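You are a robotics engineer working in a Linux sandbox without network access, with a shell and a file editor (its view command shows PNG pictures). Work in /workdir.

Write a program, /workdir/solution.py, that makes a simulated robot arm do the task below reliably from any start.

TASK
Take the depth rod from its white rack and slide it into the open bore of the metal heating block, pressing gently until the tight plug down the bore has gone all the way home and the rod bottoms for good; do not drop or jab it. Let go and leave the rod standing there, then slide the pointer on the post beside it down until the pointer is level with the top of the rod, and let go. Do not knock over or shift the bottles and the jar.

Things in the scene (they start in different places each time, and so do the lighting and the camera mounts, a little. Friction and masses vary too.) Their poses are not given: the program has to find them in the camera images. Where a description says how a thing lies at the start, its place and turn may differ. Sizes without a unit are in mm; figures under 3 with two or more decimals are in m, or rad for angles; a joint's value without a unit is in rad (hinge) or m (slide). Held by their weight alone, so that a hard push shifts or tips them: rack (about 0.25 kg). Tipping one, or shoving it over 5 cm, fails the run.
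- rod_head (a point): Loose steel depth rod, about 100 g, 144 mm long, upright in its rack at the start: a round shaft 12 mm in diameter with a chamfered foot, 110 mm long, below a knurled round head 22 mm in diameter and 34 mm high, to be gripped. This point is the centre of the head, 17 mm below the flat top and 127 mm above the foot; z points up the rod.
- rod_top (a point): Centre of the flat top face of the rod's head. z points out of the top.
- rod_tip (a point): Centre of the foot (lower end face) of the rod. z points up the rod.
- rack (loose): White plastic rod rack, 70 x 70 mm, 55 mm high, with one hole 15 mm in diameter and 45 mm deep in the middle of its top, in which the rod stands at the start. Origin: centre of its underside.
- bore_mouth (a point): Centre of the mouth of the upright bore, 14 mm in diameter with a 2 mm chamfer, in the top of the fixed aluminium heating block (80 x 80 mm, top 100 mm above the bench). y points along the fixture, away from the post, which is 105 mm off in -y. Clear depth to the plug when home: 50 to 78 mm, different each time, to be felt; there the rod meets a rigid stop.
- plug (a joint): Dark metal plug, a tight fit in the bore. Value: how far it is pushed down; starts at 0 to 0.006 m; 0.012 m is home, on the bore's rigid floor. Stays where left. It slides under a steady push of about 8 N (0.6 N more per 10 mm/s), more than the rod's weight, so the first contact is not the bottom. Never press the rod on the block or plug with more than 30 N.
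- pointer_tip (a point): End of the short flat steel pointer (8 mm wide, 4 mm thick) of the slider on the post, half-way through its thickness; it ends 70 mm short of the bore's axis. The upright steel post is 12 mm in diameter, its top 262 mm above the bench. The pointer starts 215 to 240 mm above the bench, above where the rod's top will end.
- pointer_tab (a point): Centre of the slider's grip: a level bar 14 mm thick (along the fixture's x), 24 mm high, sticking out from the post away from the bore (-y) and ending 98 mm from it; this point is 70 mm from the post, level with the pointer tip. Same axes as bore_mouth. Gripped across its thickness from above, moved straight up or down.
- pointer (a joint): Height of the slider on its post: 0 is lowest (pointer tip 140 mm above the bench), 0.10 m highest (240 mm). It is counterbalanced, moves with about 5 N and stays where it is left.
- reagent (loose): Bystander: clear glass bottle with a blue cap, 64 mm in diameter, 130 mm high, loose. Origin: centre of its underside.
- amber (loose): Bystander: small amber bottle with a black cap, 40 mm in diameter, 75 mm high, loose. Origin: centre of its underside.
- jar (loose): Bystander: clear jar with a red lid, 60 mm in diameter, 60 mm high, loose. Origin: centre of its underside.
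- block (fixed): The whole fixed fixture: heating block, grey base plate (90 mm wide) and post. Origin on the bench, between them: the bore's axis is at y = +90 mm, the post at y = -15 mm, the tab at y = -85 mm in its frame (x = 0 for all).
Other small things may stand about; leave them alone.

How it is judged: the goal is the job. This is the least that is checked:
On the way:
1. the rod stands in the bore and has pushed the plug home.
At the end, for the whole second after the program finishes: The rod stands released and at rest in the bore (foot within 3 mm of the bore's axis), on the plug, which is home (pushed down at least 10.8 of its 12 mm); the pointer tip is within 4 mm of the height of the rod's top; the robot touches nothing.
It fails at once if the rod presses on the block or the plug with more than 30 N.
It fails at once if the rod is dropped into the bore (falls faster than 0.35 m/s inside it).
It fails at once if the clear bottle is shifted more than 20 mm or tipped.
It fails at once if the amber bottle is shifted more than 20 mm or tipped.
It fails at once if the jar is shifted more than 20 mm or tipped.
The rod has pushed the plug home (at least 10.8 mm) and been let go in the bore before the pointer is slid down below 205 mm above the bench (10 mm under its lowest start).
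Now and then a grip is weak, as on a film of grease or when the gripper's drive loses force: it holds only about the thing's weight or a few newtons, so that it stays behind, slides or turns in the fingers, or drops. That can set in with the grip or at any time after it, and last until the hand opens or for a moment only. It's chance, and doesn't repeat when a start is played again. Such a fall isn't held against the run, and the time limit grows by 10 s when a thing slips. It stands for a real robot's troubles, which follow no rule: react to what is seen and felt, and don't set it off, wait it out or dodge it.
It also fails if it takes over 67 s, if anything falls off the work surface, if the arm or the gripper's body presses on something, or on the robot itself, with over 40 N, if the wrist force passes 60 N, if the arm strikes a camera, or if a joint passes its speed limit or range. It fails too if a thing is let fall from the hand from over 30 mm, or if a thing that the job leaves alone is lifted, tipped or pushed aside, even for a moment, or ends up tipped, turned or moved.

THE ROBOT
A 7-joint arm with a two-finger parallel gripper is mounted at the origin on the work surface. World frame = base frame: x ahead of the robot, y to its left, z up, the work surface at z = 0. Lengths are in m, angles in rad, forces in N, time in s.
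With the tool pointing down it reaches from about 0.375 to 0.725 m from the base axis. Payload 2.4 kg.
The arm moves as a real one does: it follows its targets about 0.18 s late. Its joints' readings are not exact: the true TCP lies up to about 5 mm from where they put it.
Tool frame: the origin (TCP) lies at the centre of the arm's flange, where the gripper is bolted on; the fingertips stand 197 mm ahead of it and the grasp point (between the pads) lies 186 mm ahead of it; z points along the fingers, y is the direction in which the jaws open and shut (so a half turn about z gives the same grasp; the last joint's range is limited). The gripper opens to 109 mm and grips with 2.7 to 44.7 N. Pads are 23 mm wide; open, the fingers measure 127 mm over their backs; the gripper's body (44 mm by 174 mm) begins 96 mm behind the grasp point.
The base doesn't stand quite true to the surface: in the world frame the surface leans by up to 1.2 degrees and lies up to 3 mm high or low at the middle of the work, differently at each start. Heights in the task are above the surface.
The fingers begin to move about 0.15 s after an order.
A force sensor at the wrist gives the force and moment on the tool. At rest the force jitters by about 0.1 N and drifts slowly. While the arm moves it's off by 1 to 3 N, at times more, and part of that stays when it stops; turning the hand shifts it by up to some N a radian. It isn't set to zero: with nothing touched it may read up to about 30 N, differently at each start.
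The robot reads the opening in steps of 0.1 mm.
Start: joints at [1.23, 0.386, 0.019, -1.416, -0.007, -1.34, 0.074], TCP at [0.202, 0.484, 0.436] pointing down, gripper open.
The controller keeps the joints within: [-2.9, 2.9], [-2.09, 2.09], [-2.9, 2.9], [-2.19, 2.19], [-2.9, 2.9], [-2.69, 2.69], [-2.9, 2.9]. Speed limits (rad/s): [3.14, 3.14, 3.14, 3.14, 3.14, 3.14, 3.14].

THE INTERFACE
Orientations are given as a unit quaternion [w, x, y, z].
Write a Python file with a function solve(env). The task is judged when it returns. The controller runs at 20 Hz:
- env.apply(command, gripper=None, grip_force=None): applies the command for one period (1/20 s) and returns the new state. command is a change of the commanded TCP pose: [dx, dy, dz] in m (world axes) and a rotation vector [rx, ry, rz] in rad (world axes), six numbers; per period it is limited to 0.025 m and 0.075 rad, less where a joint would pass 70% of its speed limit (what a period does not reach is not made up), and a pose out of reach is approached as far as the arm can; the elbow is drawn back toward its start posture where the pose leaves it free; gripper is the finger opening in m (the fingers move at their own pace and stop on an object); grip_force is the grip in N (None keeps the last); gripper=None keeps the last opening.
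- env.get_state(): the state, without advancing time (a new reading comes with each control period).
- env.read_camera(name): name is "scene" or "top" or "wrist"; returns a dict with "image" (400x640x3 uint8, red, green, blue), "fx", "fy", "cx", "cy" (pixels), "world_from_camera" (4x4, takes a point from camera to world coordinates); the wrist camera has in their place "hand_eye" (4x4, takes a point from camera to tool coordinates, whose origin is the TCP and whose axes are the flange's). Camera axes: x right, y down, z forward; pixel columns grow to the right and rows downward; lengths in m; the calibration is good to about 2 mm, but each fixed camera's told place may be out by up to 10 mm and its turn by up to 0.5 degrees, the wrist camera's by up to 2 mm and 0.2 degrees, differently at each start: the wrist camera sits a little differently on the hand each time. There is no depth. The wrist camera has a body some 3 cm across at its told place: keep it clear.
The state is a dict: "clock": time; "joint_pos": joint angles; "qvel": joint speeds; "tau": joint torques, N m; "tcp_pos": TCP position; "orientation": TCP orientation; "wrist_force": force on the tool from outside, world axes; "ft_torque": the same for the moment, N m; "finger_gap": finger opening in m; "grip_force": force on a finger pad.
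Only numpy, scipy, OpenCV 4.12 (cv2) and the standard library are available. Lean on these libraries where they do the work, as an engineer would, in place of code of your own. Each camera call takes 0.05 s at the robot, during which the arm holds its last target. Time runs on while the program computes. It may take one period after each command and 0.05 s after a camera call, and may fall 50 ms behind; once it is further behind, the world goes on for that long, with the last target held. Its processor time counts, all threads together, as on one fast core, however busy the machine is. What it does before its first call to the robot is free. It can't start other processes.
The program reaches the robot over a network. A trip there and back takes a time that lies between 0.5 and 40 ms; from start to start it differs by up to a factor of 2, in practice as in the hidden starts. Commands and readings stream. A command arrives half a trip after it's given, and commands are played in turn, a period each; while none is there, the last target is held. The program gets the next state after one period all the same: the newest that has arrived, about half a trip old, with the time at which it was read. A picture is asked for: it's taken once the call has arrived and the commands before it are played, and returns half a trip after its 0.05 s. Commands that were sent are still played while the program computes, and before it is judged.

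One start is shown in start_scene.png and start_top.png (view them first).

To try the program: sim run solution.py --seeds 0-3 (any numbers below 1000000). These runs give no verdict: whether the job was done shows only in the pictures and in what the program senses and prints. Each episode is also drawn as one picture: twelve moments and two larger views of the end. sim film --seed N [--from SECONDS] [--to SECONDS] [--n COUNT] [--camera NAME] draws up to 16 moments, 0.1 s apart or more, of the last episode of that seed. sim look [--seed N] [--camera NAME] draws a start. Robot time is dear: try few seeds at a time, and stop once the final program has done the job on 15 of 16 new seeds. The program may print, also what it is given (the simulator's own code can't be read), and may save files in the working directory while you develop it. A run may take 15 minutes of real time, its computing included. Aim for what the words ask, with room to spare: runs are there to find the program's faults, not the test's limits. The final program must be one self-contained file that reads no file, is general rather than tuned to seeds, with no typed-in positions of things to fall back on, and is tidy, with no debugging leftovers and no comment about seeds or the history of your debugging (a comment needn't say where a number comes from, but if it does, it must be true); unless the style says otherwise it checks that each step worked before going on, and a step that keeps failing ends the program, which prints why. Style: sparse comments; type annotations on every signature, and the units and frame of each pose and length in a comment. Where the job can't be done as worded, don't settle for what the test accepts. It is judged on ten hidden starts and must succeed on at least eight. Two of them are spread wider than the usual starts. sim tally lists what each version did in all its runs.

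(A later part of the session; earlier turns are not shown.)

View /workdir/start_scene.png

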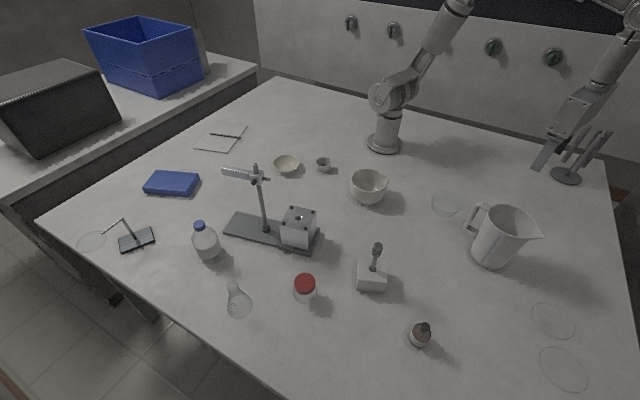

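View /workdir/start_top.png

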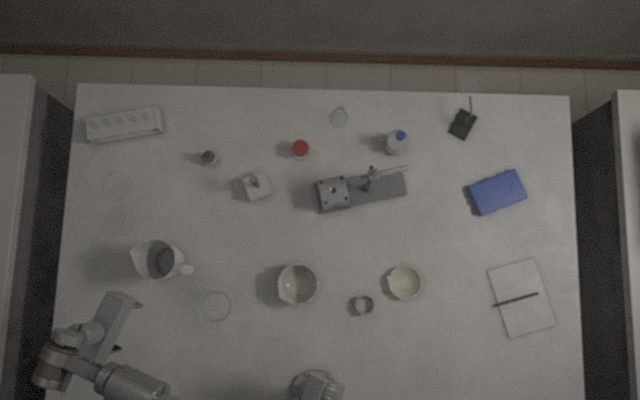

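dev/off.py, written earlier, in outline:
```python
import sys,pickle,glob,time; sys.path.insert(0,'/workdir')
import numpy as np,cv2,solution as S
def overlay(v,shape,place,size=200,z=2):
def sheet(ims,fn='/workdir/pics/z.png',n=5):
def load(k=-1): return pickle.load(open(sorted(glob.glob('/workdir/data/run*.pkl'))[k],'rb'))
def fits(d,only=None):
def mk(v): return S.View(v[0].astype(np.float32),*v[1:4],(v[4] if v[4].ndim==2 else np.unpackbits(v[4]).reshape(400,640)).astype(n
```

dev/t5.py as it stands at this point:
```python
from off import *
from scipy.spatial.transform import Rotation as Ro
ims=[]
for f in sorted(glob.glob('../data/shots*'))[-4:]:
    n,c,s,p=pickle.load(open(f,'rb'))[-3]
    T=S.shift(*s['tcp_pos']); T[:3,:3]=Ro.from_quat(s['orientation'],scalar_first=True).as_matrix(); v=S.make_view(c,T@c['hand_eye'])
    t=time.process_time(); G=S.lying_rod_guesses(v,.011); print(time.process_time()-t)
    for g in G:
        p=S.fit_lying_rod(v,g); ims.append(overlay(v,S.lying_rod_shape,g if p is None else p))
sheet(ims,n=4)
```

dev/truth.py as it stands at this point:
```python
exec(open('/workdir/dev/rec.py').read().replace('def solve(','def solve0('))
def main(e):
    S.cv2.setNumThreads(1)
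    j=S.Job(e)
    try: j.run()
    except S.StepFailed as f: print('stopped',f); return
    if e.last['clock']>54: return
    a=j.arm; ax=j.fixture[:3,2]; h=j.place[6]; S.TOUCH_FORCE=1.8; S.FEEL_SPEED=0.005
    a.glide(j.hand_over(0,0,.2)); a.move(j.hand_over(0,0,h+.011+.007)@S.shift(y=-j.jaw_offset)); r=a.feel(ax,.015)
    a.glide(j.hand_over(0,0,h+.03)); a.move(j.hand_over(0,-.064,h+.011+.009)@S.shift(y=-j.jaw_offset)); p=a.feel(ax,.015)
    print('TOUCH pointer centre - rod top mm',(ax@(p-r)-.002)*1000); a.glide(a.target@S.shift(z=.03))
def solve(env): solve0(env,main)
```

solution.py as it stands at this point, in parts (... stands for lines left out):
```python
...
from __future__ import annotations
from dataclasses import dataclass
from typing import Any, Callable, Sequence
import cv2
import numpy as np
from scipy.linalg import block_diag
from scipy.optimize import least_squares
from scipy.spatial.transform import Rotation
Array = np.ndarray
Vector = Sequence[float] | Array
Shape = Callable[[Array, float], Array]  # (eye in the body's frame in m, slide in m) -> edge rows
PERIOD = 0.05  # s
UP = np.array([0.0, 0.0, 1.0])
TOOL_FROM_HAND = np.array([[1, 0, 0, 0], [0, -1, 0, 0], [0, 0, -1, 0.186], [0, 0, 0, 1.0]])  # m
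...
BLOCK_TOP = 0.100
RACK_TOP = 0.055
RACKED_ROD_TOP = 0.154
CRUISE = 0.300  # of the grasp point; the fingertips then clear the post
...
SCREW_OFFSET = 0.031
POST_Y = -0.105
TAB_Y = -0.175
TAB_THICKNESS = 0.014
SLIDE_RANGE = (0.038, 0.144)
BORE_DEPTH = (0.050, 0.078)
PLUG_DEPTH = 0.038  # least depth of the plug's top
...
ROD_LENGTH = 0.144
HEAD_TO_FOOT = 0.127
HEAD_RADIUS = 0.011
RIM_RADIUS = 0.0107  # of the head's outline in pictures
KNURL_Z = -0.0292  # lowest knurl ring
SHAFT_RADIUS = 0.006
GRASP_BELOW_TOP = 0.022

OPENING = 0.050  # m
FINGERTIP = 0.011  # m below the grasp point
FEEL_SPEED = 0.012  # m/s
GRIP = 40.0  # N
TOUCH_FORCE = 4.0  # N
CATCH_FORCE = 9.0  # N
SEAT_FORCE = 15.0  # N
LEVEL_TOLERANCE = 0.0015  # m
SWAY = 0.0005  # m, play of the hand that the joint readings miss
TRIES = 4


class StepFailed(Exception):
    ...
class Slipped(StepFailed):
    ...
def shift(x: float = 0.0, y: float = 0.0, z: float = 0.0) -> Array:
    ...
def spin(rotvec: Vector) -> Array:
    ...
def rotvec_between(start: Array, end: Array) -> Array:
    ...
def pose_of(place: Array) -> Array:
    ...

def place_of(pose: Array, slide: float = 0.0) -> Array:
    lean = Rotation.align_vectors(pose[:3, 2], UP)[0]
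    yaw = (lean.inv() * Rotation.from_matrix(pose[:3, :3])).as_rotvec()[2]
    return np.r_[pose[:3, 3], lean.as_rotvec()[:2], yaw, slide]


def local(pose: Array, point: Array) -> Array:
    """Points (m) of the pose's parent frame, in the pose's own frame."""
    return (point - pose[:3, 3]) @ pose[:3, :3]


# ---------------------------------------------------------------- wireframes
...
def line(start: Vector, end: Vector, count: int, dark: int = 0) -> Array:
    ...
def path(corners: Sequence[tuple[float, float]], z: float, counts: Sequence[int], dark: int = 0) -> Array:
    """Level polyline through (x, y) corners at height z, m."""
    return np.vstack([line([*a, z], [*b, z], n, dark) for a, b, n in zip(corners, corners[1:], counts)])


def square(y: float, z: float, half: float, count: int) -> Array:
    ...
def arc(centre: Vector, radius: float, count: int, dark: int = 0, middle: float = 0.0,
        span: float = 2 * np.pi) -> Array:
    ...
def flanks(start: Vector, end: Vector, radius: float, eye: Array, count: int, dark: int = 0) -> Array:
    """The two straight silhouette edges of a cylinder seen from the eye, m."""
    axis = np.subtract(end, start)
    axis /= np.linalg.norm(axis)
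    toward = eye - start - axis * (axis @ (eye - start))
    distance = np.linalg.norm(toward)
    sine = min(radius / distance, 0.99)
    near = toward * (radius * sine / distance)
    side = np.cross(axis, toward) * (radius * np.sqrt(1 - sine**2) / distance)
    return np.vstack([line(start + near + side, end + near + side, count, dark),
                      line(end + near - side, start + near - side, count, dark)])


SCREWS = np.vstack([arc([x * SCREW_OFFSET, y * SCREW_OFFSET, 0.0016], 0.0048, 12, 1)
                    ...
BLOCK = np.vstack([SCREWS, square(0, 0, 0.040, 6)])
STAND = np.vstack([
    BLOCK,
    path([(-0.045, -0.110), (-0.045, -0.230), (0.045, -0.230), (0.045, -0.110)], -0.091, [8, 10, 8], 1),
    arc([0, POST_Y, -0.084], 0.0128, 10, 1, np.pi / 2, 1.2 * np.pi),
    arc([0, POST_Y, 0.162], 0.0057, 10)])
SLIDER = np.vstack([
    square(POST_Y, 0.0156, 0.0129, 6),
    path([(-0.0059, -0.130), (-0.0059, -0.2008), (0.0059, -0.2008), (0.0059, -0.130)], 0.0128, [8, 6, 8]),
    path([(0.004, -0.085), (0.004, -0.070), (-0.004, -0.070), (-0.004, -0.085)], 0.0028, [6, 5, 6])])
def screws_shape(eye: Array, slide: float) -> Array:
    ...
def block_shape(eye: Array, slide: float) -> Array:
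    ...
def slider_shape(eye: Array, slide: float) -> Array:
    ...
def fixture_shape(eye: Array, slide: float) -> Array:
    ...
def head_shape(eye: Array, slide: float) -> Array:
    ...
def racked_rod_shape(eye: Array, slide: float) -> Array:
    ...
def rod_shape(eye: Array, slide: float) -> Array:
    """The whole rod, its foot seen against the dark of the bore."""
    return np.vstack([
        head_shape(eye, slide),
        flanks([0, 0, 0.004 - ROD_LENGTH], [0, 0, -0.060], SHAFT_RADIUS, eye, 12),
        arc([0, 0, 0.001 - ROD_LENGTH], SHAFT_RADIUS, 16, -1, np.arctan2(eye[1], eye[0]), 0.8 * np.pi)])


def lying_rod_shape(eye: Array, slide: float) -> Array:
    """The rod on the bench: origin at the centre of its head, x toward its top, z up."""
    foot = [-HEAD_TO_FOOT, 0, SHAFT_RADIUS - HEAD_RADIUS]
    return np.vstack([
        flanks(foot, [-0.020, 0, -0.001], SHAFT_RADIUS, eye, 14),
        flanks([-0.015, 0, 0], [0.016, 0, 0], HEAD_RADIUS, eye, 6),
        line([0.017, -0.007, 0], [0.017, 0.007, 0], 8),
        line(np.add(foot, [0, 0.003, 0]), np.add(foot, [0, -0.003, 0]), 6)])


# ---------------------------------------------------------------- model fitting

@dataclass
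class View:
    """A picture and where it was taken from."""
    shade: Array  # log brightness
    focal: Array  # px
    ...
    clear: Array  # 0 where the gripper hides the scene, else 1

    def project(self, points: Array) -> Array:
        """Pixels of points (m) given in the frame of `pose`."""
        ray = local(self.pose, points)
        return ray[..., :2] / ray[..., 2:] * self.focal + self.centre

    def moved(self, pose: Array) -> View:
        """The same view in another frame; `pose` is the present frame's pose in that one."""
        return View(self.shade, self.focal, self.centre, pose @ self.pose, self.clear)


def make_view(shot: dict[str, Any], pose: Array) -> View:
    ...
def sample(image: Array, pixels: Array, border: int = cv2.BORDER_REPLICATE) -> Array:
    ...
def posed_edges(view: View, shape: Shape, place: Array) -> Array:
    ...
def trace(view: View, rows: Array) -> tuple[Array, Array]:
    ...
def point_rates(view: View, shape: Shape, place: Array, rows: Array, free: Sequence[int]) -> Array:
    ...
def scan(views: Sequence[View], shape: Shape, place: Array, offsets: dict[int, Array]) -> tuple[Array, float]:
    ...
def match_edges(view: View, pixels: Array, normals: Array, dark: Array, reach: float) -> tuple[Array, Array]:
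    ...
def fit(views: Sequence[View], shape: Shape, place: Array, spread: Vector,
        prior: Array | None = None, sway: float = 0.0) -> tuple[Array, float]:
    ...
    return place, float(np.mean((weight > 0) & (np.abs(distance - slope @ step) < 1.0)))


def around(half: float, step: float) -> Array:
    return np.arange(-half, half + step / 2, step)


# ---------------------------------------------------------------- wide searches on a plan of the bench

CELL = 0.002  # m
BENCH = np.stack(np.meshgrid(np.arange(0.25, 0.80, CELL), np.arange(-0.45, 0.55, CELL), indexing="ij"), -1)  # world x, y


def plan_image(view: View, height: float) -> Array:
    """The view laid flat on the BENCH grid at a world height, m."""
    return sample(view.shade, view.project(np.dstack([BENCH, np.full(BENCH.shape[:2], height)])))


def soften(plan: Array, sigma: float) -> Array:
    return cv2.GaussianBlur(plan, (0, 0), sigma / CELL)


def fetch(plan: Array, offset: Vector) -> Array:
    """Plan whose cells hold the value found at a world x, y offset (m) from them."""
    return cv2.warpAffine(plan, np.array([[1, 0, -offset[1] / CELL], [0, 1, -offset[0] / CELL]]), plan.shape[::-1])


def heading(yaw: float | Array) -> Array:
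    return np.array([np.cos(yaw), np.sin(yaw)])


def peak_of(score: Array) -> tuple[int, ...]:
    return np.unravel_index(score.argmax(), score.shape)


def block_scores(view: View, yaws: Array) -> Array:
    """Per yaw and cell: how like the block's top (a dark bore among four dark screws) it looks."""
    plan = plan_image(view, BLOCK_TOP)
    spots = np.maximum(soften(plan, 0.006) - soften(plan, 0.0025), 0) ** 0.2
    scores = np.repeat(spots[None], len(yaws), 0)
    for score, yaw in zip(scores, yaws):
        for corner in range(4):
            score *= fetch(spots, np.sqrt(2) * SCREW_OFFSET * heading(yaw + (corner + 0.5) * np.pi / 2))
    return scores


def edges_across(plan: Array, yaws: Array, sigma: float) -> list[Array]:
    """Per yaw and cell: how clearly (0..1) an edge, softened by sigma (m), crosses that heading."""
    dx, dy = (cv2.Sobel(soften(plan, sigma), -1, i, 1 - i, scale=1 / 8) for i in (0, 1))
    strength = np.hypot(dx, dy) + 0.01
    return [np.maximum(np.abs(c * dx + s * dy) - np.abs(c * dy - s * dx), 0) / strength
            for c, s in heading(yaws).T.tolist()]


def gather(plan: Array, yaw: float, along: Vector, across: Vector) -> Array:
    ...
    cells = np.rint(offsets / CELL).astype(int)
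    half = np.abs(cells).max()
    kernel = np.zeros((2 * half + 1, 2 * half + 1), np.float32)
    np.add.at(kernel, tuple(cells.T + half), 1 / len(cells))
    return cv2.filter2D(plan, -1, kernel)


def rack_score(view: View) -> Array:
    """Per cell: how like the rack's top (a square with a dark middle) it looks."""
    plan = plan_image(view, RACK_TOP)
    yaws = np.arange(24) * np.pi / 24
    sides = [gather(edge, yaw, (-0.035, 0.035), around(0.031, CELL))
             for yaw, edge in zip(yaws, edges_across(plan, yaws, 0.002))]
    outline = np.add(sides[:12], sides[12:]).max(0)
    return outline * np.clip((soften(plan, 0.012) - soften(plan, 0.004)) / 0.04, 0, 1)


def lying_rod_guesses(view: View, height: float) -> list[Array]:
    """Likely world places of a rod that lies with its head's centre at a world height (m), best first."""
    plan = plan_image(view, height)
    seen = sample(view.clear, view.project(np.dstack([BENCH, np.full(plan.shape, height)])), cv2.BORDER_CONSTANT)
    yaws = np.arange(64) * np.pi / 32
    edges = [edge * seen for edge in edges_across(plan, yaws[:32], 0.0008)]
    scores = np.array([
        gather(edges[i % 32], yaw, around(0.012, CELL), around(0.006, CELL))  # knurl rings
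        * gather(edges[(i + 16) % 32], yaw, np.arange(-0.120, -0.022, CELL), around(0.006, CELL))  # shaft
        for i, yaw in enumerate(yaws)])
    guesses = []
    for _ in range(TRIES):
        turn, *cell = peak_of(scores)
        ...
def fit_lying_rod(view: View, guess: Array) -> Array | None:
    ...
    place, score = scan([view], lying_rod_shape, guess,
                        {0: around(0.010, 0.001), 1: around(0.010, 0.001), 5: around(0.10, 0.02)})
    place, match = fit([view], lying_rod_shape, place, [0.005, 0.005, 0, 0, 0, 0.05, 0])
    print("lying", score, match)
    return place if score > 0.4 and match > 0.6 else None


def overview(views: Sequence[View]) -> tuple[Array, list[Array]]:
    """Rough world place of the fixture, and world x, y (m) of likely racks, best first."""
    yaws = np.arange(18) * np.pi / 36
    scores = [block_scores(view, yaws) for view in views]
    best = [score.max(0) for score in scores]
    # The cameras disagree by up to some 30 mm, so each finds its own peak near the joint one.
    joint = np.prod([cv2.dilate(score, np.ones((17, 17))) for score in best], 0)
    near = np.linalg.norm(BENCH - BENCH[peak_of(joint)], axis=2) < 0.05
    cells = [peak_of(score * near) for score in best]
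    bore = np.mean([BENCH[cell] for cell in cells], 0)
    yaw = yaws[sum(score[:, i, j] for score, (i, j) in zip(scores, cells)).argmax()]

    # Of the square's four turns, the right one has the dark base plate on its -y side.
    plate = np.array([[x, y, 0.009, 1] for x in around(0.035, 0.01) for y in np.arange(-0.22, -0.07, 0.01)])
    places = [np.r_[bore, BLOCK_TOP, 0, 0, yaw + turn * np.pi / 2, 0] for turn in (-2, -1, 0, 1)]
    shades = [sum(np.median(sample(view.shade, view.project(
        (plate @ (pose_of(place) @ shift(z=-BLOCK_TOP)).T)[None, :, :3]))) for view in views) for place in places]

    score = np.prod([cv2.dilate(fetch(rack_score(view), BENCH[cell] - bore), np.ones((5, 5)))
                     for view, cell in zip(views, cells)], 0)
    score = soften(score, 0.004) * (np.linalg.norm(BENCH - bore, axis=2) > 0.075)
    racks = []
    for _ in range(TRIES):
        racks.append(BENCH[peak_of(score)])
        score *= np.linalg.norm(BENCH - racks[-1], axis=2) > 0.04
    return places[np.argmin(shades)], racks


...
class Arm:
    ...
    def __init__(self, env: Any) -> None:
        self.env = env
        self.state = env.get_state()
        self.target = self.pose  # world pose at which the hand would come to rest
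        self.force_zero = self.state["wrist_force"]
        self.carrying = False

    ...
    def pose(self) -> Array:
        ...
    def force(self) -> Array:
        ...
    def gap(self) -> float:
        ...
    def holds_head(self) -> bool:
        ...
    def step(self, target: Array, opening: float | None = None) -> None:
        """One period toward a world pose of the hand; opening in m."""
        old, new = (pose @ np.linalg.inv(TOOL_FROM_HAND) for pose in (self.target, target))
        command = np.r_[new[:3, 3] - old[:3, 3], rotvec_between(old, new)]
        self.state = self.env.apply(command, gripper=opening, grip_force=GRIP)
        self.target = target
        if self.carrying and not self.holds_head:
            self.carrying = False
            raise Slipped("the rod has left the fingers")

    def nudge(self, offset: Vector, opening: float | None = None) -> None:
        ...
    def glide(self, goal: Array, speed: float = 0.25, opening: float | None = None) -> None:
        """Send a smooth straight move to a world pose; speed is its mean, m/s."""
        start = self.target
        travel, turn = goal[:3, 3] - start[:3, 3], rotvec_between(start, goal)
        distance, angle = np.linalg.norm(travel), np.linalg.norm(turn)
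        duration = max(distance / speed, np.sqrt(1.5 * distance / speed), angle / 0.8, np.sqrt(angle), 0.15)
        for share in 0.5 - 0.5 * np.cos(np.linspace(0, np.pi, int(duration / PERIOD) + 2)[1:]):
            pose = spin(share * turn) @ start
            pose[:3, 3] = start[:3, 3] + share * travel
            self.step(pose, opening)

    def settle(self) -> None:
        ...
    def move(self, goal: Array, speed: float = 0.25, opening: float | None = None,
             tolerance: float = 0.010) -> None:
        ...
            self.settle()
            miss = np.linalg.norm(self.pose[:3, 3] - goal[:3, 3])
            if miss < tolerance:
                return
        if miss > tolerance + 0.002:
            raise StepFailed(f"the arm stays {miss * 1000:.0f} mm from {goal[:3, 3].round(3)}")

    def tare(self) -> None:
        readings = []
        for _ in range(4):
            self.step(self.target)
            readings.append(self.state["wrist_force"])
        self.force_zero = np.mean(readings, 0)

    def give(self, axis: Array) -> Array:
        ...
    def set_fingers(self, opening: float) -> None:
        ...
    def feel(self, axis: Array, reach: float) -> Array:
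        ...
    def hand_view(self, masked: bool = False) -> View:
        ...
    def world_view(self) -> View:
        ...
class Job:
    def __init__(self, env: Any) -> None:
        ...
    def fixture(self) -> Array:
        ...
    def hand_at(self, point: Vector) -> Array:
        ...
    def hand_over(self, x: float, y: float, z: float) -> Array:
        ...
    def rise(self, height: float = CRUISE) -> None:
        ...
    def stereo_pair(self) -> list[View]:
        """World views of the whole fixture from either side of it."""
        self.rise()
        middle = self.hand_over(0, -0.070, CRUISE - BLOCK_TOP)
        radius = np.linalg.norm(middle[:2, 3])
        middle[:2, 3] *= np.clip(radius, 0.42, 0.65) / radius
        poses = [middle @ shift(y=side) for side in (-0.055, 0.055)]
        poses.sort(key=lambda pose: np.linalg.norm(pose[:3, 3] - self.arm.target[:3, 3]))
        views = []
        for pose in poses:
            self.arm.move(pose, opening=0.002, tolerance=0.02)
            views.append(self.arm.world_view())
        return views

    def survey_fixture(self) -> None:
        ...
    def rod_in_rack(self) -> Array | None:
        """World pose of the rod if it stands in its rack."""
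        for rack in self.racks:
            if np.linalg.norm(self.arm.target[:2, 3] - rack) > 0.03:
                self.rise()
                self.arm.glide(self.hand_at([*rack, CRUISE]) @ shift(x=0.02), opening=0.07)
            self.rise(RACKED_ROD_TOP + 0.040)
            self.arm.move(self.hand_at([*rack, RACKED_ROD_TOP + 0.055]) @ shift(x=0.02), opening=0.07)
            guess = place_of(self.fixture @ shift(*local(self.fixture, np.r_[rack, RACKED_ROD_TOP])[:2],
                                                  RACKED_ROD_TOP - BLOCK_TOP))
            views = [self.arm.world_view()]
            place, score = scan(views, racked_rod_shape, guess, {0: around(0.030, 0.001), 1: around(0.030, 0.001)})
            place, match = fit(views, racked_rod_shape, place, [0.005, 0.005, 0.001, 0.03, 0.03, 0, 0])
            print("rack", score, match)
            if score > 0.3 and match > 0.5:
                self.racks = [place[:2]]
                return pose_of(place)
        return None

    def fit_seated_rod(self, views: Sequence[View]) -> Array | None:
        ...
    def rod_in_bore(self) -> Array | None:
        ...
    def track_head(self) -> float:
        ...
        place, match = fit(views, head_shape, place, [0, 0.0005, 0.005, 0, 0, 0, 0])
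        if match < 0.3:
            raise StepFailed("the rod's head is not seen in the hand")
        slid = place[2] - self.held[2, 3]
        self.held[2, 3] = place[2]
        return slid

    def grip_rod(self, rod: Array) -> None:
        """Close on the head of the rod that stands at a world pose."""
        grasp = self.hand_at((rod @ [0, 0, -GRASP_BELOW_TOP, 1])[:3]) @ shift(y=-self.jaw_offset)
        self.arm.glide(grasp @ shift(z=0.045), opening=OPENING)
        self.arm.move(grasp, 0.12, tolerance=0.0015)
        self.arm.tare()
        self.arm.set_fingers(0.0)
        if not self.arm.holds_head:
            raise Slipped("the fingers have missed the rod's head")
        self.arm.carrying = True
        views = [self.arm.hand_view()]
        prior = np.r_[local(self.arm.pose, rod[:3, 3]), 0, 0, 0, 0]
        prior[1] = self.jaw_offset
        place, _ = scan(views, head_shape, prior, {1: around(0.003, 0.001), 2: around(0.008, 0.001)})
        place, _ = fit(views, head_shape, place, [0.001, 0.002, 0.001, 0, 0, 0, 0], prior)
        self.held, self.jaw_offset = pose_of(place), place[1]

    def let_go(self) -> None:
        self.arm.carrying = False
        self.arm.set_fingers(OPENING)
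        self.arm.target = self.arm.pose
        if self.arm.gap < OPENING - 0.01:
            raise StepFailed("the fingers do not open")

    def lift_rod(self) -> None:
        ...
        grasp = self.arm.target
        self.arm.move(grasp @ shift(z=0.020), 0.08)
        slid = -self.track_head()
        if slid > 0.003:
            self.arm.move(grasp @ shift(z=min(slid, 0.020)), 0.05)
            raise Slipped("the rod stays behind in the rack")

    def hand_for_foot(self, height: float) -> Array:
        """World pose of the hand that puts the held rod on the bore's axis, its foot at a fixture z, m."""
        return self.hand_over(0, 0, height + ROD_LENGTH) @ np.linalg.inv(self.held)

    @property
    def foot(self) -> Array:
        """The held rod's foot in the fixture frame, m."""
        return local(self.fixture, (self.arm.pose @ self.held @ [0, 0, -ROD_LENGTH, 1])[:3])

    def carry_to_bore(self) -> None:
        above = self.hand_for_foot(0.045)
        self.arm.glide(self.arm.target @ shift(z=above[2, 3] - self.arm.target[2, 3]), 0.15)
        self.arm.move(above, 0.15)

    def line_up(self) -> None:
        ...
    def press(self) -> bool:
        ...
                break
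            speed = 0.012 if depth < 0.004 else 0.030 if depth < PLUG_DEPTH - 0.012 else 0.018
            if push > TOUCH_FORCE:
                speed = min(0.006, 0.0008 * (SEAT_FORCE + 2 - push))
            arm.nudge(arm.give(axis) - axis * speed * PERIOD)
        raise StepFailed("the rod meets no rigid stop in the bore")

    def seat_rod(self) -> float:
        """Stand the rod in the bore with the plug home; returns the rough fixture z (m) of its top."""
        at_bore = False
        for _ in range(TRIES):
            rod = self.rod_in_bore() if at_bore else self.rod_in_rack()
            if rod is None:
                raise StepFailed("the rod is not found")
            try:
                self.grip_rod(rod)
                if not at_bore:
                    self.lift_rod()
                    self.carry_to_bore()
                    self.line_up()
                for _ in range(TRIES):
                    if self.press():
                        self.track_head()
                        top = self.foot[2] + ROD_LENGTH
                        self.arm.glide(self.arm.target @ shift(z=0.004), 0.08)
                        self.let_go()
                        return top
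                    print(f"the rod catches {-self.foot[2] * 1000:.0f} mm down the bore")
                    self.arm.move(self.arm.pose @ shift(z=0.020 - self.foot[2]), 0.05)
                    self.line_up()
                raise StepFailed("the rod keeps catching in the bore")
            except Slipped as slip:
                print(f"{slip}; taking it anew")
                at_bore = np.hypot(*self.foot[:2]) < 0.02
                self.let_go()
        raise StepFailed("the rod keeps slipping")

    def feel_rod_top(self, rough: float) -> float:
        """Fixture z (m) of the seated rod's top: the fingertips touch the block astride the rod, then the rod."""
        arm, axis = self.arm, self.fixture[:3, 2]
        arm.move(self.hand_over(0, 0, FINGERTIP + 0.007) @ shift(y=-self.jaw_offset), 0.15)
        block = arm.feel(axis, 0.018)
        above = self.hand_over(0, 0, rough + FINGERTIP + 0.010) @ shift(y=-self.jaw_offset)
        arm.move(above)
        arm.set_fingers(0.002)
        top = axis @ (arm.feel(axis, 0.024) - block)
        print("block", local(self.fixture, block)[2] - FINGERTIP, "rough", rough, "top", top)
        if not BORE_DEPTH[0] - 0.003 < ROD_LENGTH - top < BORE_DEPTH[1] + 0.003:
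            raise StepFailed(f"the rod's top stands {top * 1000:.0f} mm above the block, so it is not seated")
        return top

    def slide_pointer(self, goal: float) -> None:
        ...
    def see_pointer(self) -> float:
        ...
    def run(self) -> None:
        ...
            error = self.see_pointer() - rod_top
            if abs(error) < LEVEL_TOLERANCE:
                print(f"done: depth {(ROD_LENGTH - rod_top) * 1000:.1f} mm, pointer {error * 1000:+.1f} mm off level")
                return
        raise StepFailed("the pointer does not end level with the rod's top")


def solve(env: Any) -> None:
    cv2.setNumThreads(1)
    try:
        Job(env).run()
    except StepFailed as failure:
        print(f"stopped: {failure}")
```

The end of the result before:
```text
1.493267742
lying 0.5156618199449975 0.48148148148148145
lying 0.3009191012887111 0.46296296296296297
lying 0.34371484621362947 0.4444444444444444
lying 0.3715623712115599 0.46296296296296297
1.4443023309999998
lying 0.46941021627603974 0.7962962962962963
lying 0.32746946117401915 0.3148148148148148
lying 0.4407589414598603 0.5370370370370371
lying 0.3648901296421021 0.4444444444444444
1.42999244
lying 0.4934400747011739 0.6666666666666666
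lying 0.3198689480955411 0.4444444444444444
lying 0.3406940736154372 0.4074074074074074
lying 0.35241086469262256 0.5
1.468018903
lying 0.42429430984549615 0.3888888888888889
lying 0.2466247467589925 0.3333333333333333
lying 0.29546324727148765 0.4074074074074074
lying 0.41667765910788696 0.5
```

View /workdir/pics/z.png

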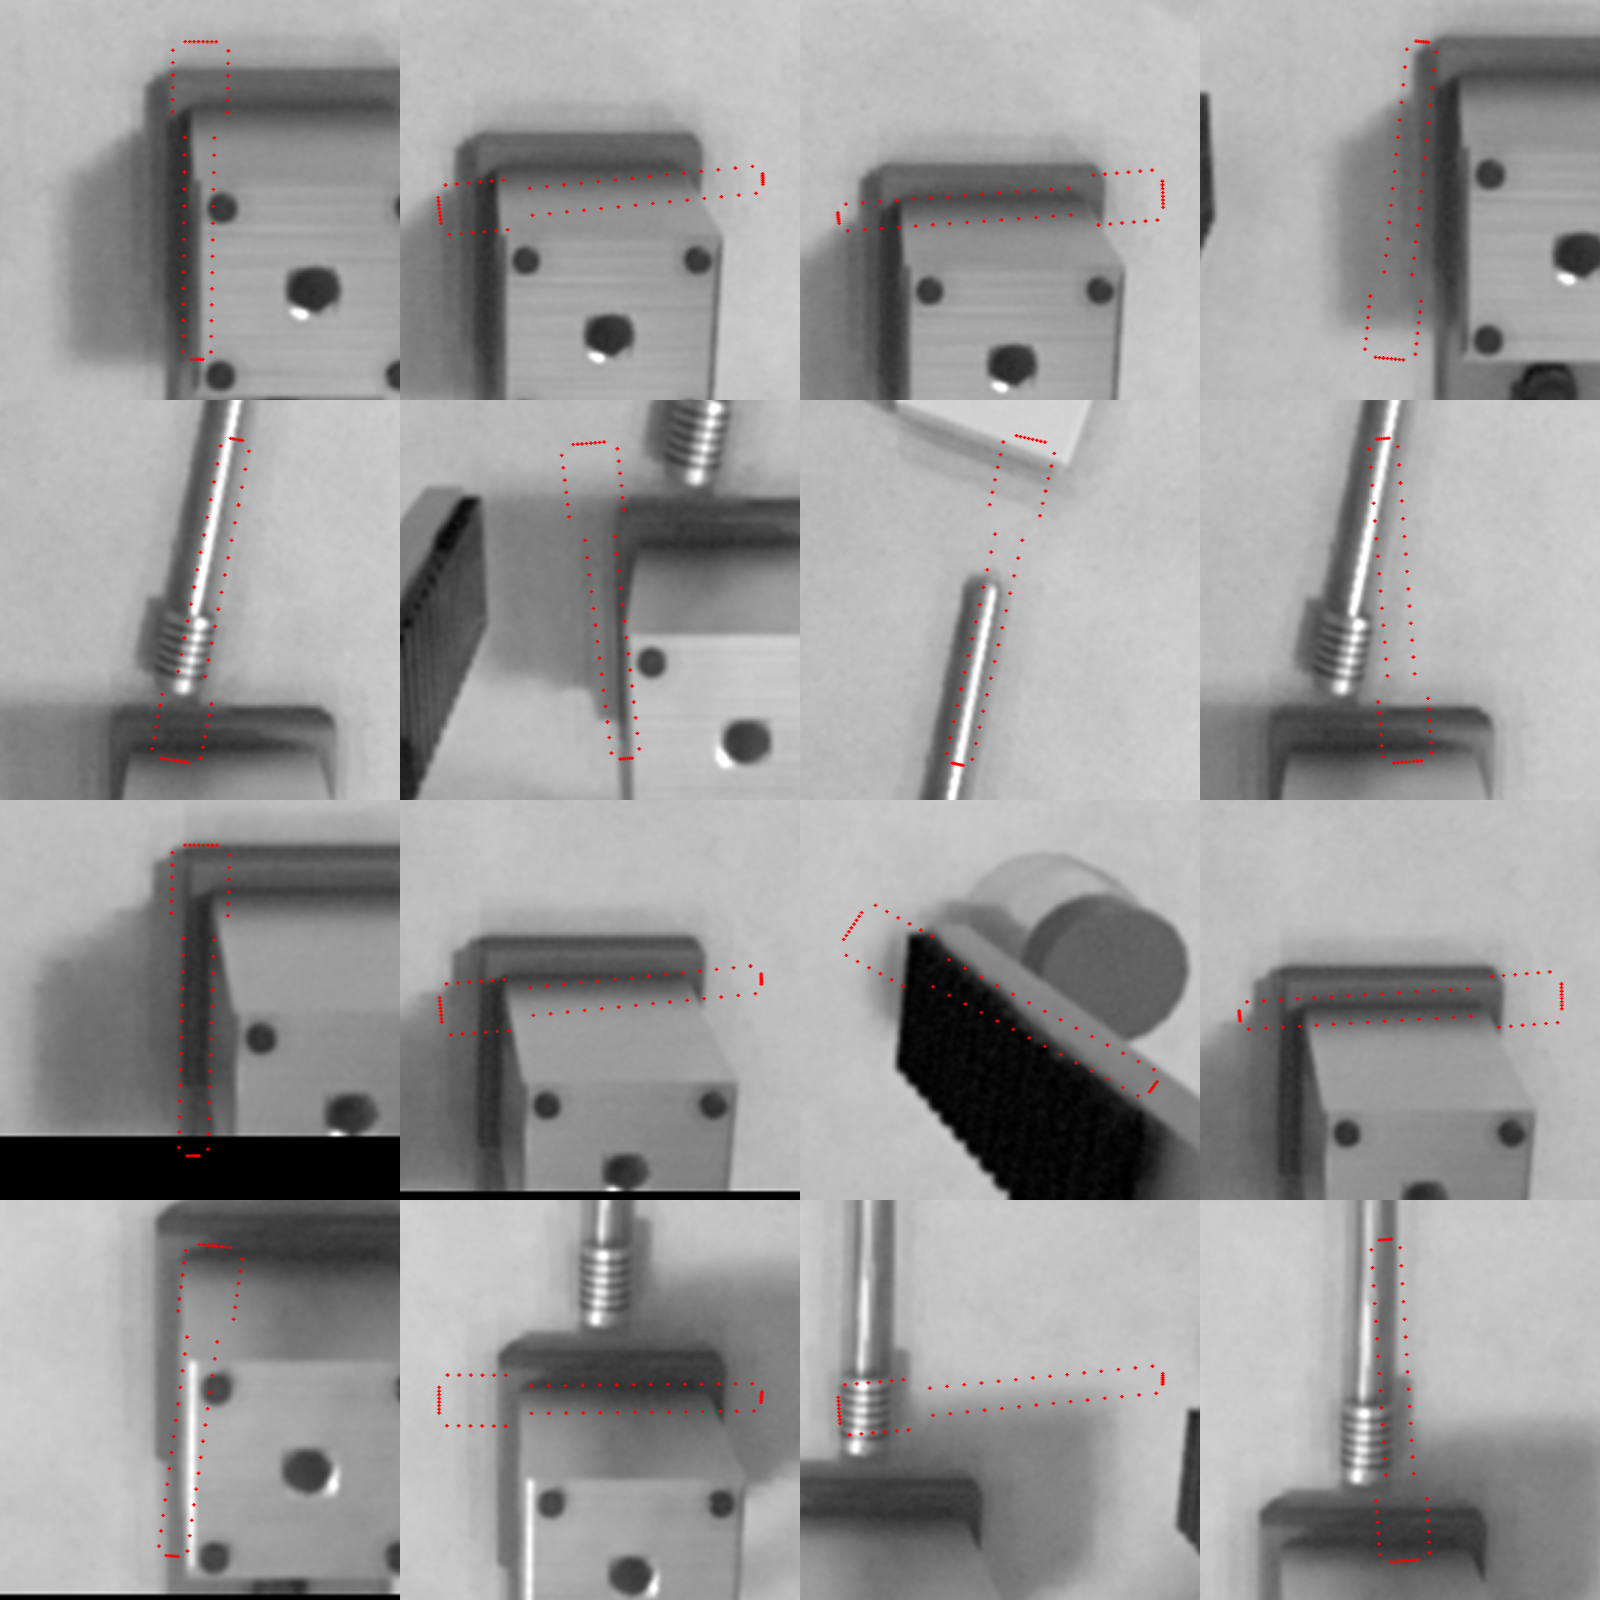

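```bash
cd /workdir; python3 - <<'E'
s=open('solution.py').read()
def R(a,b,n=1):
    global s
    assert a in s,a
    s=s.replace(a,b) if n==0 else s.replace(a,b,n)
a=s.index('def edges_across');b=s.index('def overview')
s=s[:a]+'''def rack_score(view: View) -> Array:
    """Per cell: how like the rack's top (a square with a dark middle) it looks."""
    plan = plan_image(view, RACK_TOP)
    dx, dy = (cv2.Sobel(soften(plan, 0.002), -1, i, 1 - i, scale=1 / 8) for i in (0, 1))
    strength = np.hypot(dx, dy) + 0.01
    sides = []
    for yaw in np.arange(24) * np.pi / 24:
        c, s = heading(yaw).tolist()
        edge = np.maximum(np.abs(c * dx + s * dy) - np.abs(c * dy - s * dx), 0) / strength
        kernel = np.zeros((53, 53), np.float32)
        cells = np.array([[c * a - s * b, s * a + c * b] for a in (-0.035, 0.035) for b in around(0.031, CELL)])
        np.add.at(kernel, tuple(np.rint(cells / CELL).astype(int).T + 26), 0.5 / len(cells))
        sides.append(cv2.filter2D(edge, -1, kernel))
    outline = np.add(sides[:12], sides[12:]).max(0)
    return outline * np.clip((soften(plan, 0.012) - soften(plan, 0.004)) / 0.04, 0, 1)


'''+s[b:]
R("def heading(yaw: float | Array)","def heading(yaw: float)")
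R("wide searches on a plan of the bench","overview from the fixed cameras")
R('''    return np.arange(-half, half + step / 2, step)
''','''    return np.arange(-half, half + step / 2, step)


def peak_of(score: Array) -> tuple[int, ...]:
    return np.unravel_index(score.argmax(), score.shape)


def heading(yaw: float) -> Array:
    return np.array([np.cos(yaw), np.sin(yaw)])


def find_lying_rod(view: View, height: float) -> Array | None:
    """World place of a rod lying with its head's centre at a world height (m), found by its knurl."""
    pitch = KNURL_PITCH * view.focal[0] / np.linalg.norm(view.hit(view.centre, height) - view.pose[:3, 3])  # px
    detail = view.shade - cv2.GaussianBlur(view.shade, (0, 0), pitch / 2)
    angles = np.arange(16) * np.pi / 16
    rings = np.array([np.hypot(*(
        cv2.filter2D(detail, -1, cv2.getGaborKernel((int(8 * pitch),) * 2, 1.4 * pitch, angle, pitch, 1.4, phase))
        for phase in (0, np.pi / 2))) for angle in angles]) * cv2.erode(view.clear, np.ones((15, 15)))
    turn, row, column = peak_of(rings)
    head, ahead = (view.hit(np.array([column, row]) + step * heading(angles[turn]), height) for step in (0, 1))
    yaw = np.arctan2(*(ahead - head)[1::-1])
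    place, score = max((scan([view], lying_rod_shape, np.r_[head, 0, 0, yaw + flip, 0],
                             {0: around(0.007, 0.001), 1: around(0.007, 0.001), 5: around(0.20, 0.02)})
                        for flip in (0, np.pi)), key=lambda found: found[1])
    place, match = fit([view], lying_rod_shape, place, [0.003, 0.003, 0, 0, 0, 0.03, 0])
    print("lying", score, match, rings.max() / pitch**2)
    return place if score > 0.3 and match > 0.5 else None
''')
R('''def heading(yaw: float) -> Array:
    return np.array([np.cos(yaw), np.sin(yaw)])


def peak_of(score: Array) -> tuple[int, ...]:
    return np.unravel_index(score.argmax(), score.shape)


def block_scores''','def block_scores')
R('''    def moved(self''','''    def hit(self, pixel: Array, height: float) -> Array:
        """Point (m) at which a pixel's ray meets a level plane, both in the frame of `pose`."""
        ray = self.pose[:3, :3] @ np.r_[(pixel - self.centre) / self.focal, 1]
        return self.pose[:3, 3] + ray * (height - self.pose[2, 3]) / ray[2]

    def moved(self''')
R('''    return np.vstack([
        flanks(foot,''','''    rings = [line([x + 0.0012 * side, -0.005 * side, 0.010], [x + 0.0012 * side, 0.005 * side, 0.010], 3, 1)
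             for x in KNURL_PITCH * np.arange(5) - 0.012 for side in (-1, 1)]
    return np.vstack([
        *rings,
        flanks(foot,''')
R("KNURL_Z =","KNURL_PITCH = 0.005\nKNURL_Z =")
R("SHAFT_RADIUS, eye, 14)","SHAFT_RADIUS, eye, 14, 1)")
open('solution.py','w').write(s)
E
cd dev; cat > t5.py <<'E'
from off import *
from scipy.spatial.transform import Rotation as Ro
ims=[]
class E:
    def __init__(s,c,st): s.c=c;s.s=st
    def get_state(s): return s.s
    def read_camera(s,n): return s.c
for f in sorted(glob.glob('../data/shots*'))[-4:]:
    SH=pickle.load(open(f,'rb'))
    for k in (-3,2):
      n,c,s,p=SH[k]; v=S.Arm(E(c,s)).world_view()
      t=time.process_time(); p=S.find_lying_rod(v,.011); print(k,p,time.process_time()-t)
      if p is not None: ims.append(overlay(v,S.lying_rod_shape,p))
sheet(ims,n=4)
E
OMP_NUM_THREADS=1 python3 t5.py
```

View /workdir/pics/z.png

```text
lying 0.4367644609672287 0.6785714285714286 0.4961274597499998
-3 [ 0.6498  0.1475  0.011   0.      0.     -0.7856  0.    ] 0.4881742419999999
lying 0.24230817879267635 0.17857142857142858 0.23109847940569336
2 None 0.390951293
lying 0.47497251425036097 0.75 0.4373199004261425
-3 [ 0.5196  0.0919  0.011   0.      0.     -2.072   0.    ] 0.426931242
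lying 0.11670361852859054 0.13095238095238096 0.15790297912954424
2 None 0.4554375959999999
lying 0.49199736280655787 0.8214285714285714 0.4688577597908863
-3 [ 0.4905  0.1376  0.011   0.      0.     -1.2333  0.    ] 0.4503832290000003
lying 0.22302008897791467 0.47619047619047616 0.18769025476656753
2 None 0.44687269400000007
lying 0.3412472044457012 0.6428571428571429 0.3553760785098676
-3 [ 0.6027 -0.0007  0.011   0.      0.     -1.5373  0.    ] 0.44277074500000024
lying 0.1959865206875803 0.21428571428571427 0.21045574990970325
2 None 0.4421184890000003
```

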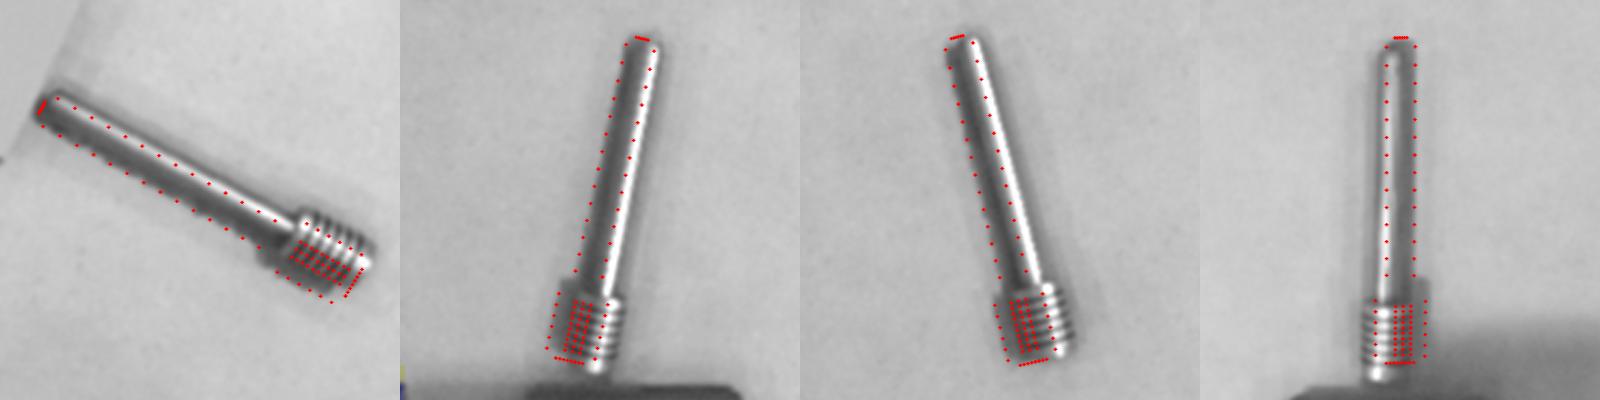

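```bash
cd /workdir; python3 - <<'E'
s=open('solution.py').read()
def R(a,b,n=1):
    global s
    assert a in s,a
    s=s.replace(a,b) if n==0 else s.replace(a,b,n)
a=s.index('def lying_rod_shape');b=s.index('# ---------------------------------------------------------------- model fitting')
s=s[:a]+'''KNURL = np.array([[x + 0.0012 * side, HEAD_RADIUS * np.sin(a), HEAD_RADIUS * np.cos(a),
                   0, side * np.cos(a), -side * np.sin(a), 1]
                  for x in KNURL_PITCH * np.arange(5) - 0.012 for side in (-1, 1) for a in np.linspace(-1, 1, 7)])


def lying_rod_shape(eye: Array, slide: float) -> Array:
    """The rod on the bench: origin at the centre of its head, x toward its top, z up."""
    foot = np.array([-HEAD_TO_FOOT, 0, SHAFT_RADIUS - HEAD_RADIUS])
    return np.vstack([
        KNURL,
        flanks(foot, [-0.020, 0, -0.001], SHAFT_RADIUS, eye, 14),
        line([0.017, -0.007, 0], [0.017, 0.007, 0], 8),
        line(foot + [0, 0.003, 0], foot - [0, 0.003, 0], 8)])


'''+s[b:]
R("KNURL_PITCH = 0.005","KNURL_PITCH = 0.0048")
R("{0: around(0.007, 0.001), 1: around(0.007, 0.001), 5: around(0.20, 0.02)}","{0: around(0.006, 0.001), 1: around(0.006, 0.001), 5: around(0.20, 0.02)}")
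# arm grip
R("        self.carrying = False\n","        self.grip = GRIP  # N\n        self.carrying = False\n")
R("grip_force=GRIP","grip_force=self.grip")
R("GRIP = 40.0  # N\n","GRIP = 40.0  # N\nPIVOT_GRIP = 6.0  # N, lets the head turn between the pads\n")
R('''    def tare(self)''','''    def swing(self, goal: Array, speed: float = 0.25, opening: float | None = None) -> None:
        """Glide to a world pose with the fingers down, turning the way that the last joint allows."""
        start, end = (twist_of(pose) for pose in (self.target, goal))
        if abs(end - start) > 3.0:
            middle = spin([0, 0, (end - start) / 2]) @ self.target
            middle[:3, 3] = (self.target[:3, 3] + goal[:3, 3]) / 2
            self.glide(middle, speed, opening)
        self.glide(goal, speed, opening)

    def tare(self)''')
R('''def local(''','''def twist_of(hand: Array) -> float:
    """Angle (rad) of the hand's x axis from the line out of the robot's base, for a world pose."""
    return float(np.angle(complex(*hand[:2, 0]) / complex(*hand[:2, 3])))


def local(''')
R("angle / 0.8, np.sqrt(angle)","angle / 1.0, np.sqrt(angle)")
R('''        self.arm.tare()
        self.arm.set_fingers(0.0)
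        if not self.arm.holds_head:
            raise Slipped("the fingers have missed the rod's head")
        self.arm.carrying = True
''','''        self.close_on_head()
''')
R('''    def grip_rod(self''','''    def close_on_head(self) -> None:
        self.arm.tare()
        self.arm.set_fingers(0.0)
        if not self.arm.holds_head:
            raise Slipped("the fingers have missed the rod's head")
        self.arm.carrying = True

    def grip_rod(self''')
R('''    def hand_for_foot(''','''    def bench_point(self, spot: Array, height: float) -> Array:
        """World point (m) at a height above the bench, over a world x, y."""
        x, y, _ = local(self.fixture, np.r_[spot, height])
        return (self.fixture @ [x, y, height - BLOCK_TOP, 1])[:3]

    def rod_on_bench(self) -> Array | None:
        """World place of the rod if it lies on the bench near the hand."""
        spot = self.arm.pose[:2, 3]
        self.rise()
        for offset in ((0.0, 0.0), (-0.10, 0.10), (0.08, -0.12)):
            self.arm.swing(self.hand_at([*within_reach(spot + offset), CRUISE]), opening=0.109)
            self.arm.settle()
            place = find_lying_rod(self.arm.world_view(), self.bench_point(spot + offset, HEAD_RADIUS)[2])
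            if place is not None:
                return place
        return None

    def pick_lying_rod(self, place: Array) -> None:
        """Grip the lying rod (world place) by its head, from above, with its foot away from the camera."""
        arm, axis = self.arm, self.fixture[:3, 2]
        grasp = self.hand_at(self.bench_point(place[:2], FINGERTIP + 0.003))
        outward = np.arctan2(place[1], place[0])
        twist = np.clip(np.angle(np.exp(1j * (place[5] - outward))), -MAX_TWIST, MAX_TWIST)
        grasp = grasp @ spin([0, 0, twist - twist_of(grasp)]) @ shift(y=-self.jaw_offset)
        arm.swing(grasp @ shift(z=0.20), opening=0.044)
        arm.move(grasp @ shift(z=0.11))
        arm.tare()
        for share in np.linspace(0, 1, 36):
            arm.step(grasp @ shift(z=0.11 * (1 - share) ** 2))
            if arm.force @ axis > SEAT_FORCE:
                self.rise()
                raise StepFailed("something is in the way of the lying rod")
        arm.settle()
        self.close_on_head()
        arm.glide(arm.target @ shift(z=0.17), 0.2)

    def stand_rod_up(self) -> None:
        """Turn the level rod upright in a light grip, its foot propped on the block's far wall."""
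        arm = self.arm

        def propped(slope: float, gap: float) -> Array:
            """World pose of the hand with the rod at a slope (rad) from upright, its foot a gap (m) off the wall."""
            reach = HEAD_TO_FOOT * np.array([np.sin(slope), np.cos(slope)])
            return self.hand_over(0, WALL_Y + gap + reach[0], reach[1] - 0.055) @ spin([0, -slope, 0])

        arm.swing(self.hand_over(0, 0.160, 0.085))
        arm.glide(propped(np.pi / 4, 0.012))
        arm.glide(propped(np.pi / 4, 0.002), 0.08)
        arm.grip = PIVOT_GRIP
        for slope in np.linspace(np.pi / 4, 0, 44):
            arm.step(propped(slope, SHAFT_RADIUS * np.cos(slope) - 0.001))
        for _ in range(8):
            arm.step(arm.target)
        arm.grip = GRIP
        arm.glide(arm.target @ shift(x=0.015), 0.08)
        arm.glide(arm.target @ shift(z=0.105), 0.15)
        views = [arm.hand_view()]
        prior = np.array([0, self.jaw_offset, 0.012, 0, 0, 0, 0])
        place, _ = scan(views, head_shape, prior, {0: around(0.008, 0.001), 2: around(0.014, 0.001)})
        place, match = fit(views, head_shape, place, [0.003, 0.001, 0.004, 0, 0, 0, 0], prior)
        print("stood", place, match)
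        if match < 0.35:
            raise StepFailed("the rod has not turned upright in the fingers")
        self.held = pose_of(place)

    def take_rod(self, spot: str) -> bool:
        """Grip the rod, looking first at a spot: rack, bore or bench. True if it is in the bore already."""
        rod = self.rod_in_rack() if spot == "rack" else self.rod_in_bore() if spot == "bore" else None
        if rod is not None:
            self.grip_rod(rod)
            if spot == "rack":
                self.lift_rod()
            return spot == "bore"
        place = self.rod_on_bench()
        if place is None:
            raise StepFailed("the rod is found neither standing nor lying flat on the bench")
        self.pick_lying_rod(place)
        self.stand_rod_up()
        return False

    def hand_for_foot(''')
a=s.index('    def seat_rod');b=s.index('    def feel_rod_top')
s=s[:a]+'''    def push_home(self) -> None:
        for _ in range(TRIES):
            if self.press():
                return
            print(f"the rod catches {-self.foot[2] * 1000:.0f} mm down the bore; lining it up anew")
            self.arm.move(self.arm.pose @ shift(z=0.020 - self.foot[2]), 0.05)
            self.line_up()
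        raise StepFailed("the rod keeps catching in the bore")

    def seat_rod(self) -> float:
        """Stand the rod in the bore with the plug home; returns the rough fixture z (m) of its top."""
        spot = "rack"
        for _ in range(TRIES):
            try:
                if not self.take_rod(spot):
                    self.carry_to_bore()
                    self.line_up()
                self.push_home()
                self.track_head()
                top = self.foot[2] + ROD_LENGTH
                self.arm.glide(self.arm.target @ shift(z=0.004), 0.08)
                self.let_go()
                return top
            except Slipped as slip:
                print(f"{slip}; taking it anew")
                hand = self.arm.pose[:2, 3]
                holes = {"rack": self.racks[0], "bore": self.place[:2]}
                spot = next((name for name, hole in holes.items() if np.linalg.norm(hand - hole) < 0.015), "bench")
                self.let_go()
        raise StepFailed("the rod keeps slipping")

'''+s[b:]
R('''        radius = np.linalg.norm(middle[:2, 3])
        middle[:2, 3] *= np.clip(radius, 0.42, 0.65) / radius
''','''        middle[:2, 3] = within_reach(middle[:2, 3])
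''')
R('''def local(''','''def within_reach(spot: Array) -> Array:
    """Nearest world x, y (m) about which the hand has room to move at CRUISE height."""
    radius = np.linalg.norm(spot)
    return spot * np.clip(radius, 0.42, 0.65) / radius


def local(''')
R('''place_of(self.fixture @ shift(*local(self.fixture, np.r_[rack, RACKED_ROD_TOP])[:2],
                                                  RACKED_ROD_TOP - BLOCK_TOP))''','''np.r_[self.bench_point(rack, RACKED_ROD_TOP), self.place[3:]]''')
R("POST_Y =","WALL_Y = 0.040\nPOST_Y =")
R("SWAY =","MAX_TWIST = 2.7  # rad\nSWAY =")
R("        self.arm.carrying = False\n","        self.arm.carrying, self.arm.grip = False, GRIP\n")
open('solution.py','w').write(s)
r=open('dev/rec.py').read().replace("'track_'","'track_','bench_','close_'")
open('dev/rec.py','w').write(r)
E
cat > dev/drop.py <<'E'
exec(open('/workdir/dev/rec.py').read().replace('def solve(','def solve0('))
def main(e):
    ap=e.apply; st={'n':0,'k':None}
    def apply(c,gripper=None,grip_force=None):
        if PH[-1]=='carry_to_bore' and st['k'] is None: st['k']=int(np.random.default_rng(int(abs(e.last['tcp_pos'][0])*1e3)).uniform(22,52)); print('drop at',st['k'])
        if st['k'] is not None:
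            st['n']+=1
            if st['n']==st['k']: gripper=.024
            if st['n']==st['k']+6: gripper=0.
        return ap(c,gripper,grip_force)
    e.apply=apply; S.solve(e)
def solve(env): solve0(env,main)
E
cd dev; OMP_NUM_THREADS=1 python3 t5.py | grep lying; cp ../pics/z.png ../pics/z2.png; cd ..; sim run dev/drop.py --seeds 21-21
```

View /workdir/pics/z2.png

```text
lying 0.32083504434913945 0.7543859649122807 0.4326005465798591
lying 0.19056944548023672 0.17543859649122806 0.21100065557622477
lying 0.29426538920680695 0.6140350877192983 0.4333018076434724
lying 0.15642701654029684 0.12280701754385964 0.15069823717201702
lying 0.3161017314692061 0.7192982456140351 0.419027859793551
lying 0.16931423379077384 0.32456140350877194 0.17254216504713626
lying 0.2625548561659642 0.6666666666666666 0.363697589288558
lying 0.16553973589247298 0.18421052631578946 0.19445861165428793
seed 21: ran (63.13 s, 1.21 s of it while the program computed)
  peaks (forces smoothed over 0.04 s; joint_speed as a share of its limit): {'wrist_N': 17.74, 'joint_speed': 0.53}
  printed:
    rack 0.6469962178962183 0.78125
    drop at 28
    the rod has left the fingers; taking it anew
    lying 0.3144823392559778 0.8333333333333334 0.4237536121930673
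    stood [ 0.0051 -0.0014  0.0041  0.      0.      0.      0.    ] 0.6458333333333334
    foot [-0.0025 -0.0066  0.0069] [ 0.0052 -0.0015  0.0035  0.0223  0.0492 -0.      0.    ]
    block 0.0002919905120678367 rough 0.07240696568297654 top 0.07804516343629801
    tab 1 0.6; tab 1 0.51; tab 1 0.45; seated 0.49487101784640886 0.8333333333333334
    stereo [0.0014 0.0002 0.078 ]
    done: depth 66.0 mm, pointer +0.3 mm off level
    survey_fixture@0.0 seat_rod@5.7 take_rod@5.7 rod_in_rack@5.7 grip_rod@8.9 lift_rod@11.4 carry_to_bore@12.6 let_go@14.5 take_rod@15.3 rod_on_bench@15.3 pick_lying_rod@16.4 stand_rod_up@24.7 carry_to_bore@32.7 line_up@34.2 push_home@37.6 press@37.6 let_go@44.6 feel_rod_top@45.3 slide_pointer@50.5 let_go@56.8 see_pointer@57.5
    match bloc:0.90 fixt:0.64 rack:0.78 head:0.48 head:0.56 lyin:0.83 head:0.65 head:0.71 rod_:0.59 bloc:0.86 head:0.79 slid:0.59 fixt:0.72 head:0.83
    /workdir/data/run1799219419455.pkl
seed 21 drawn, picture: /workdir/pics/film_39_21.png
1 run
```

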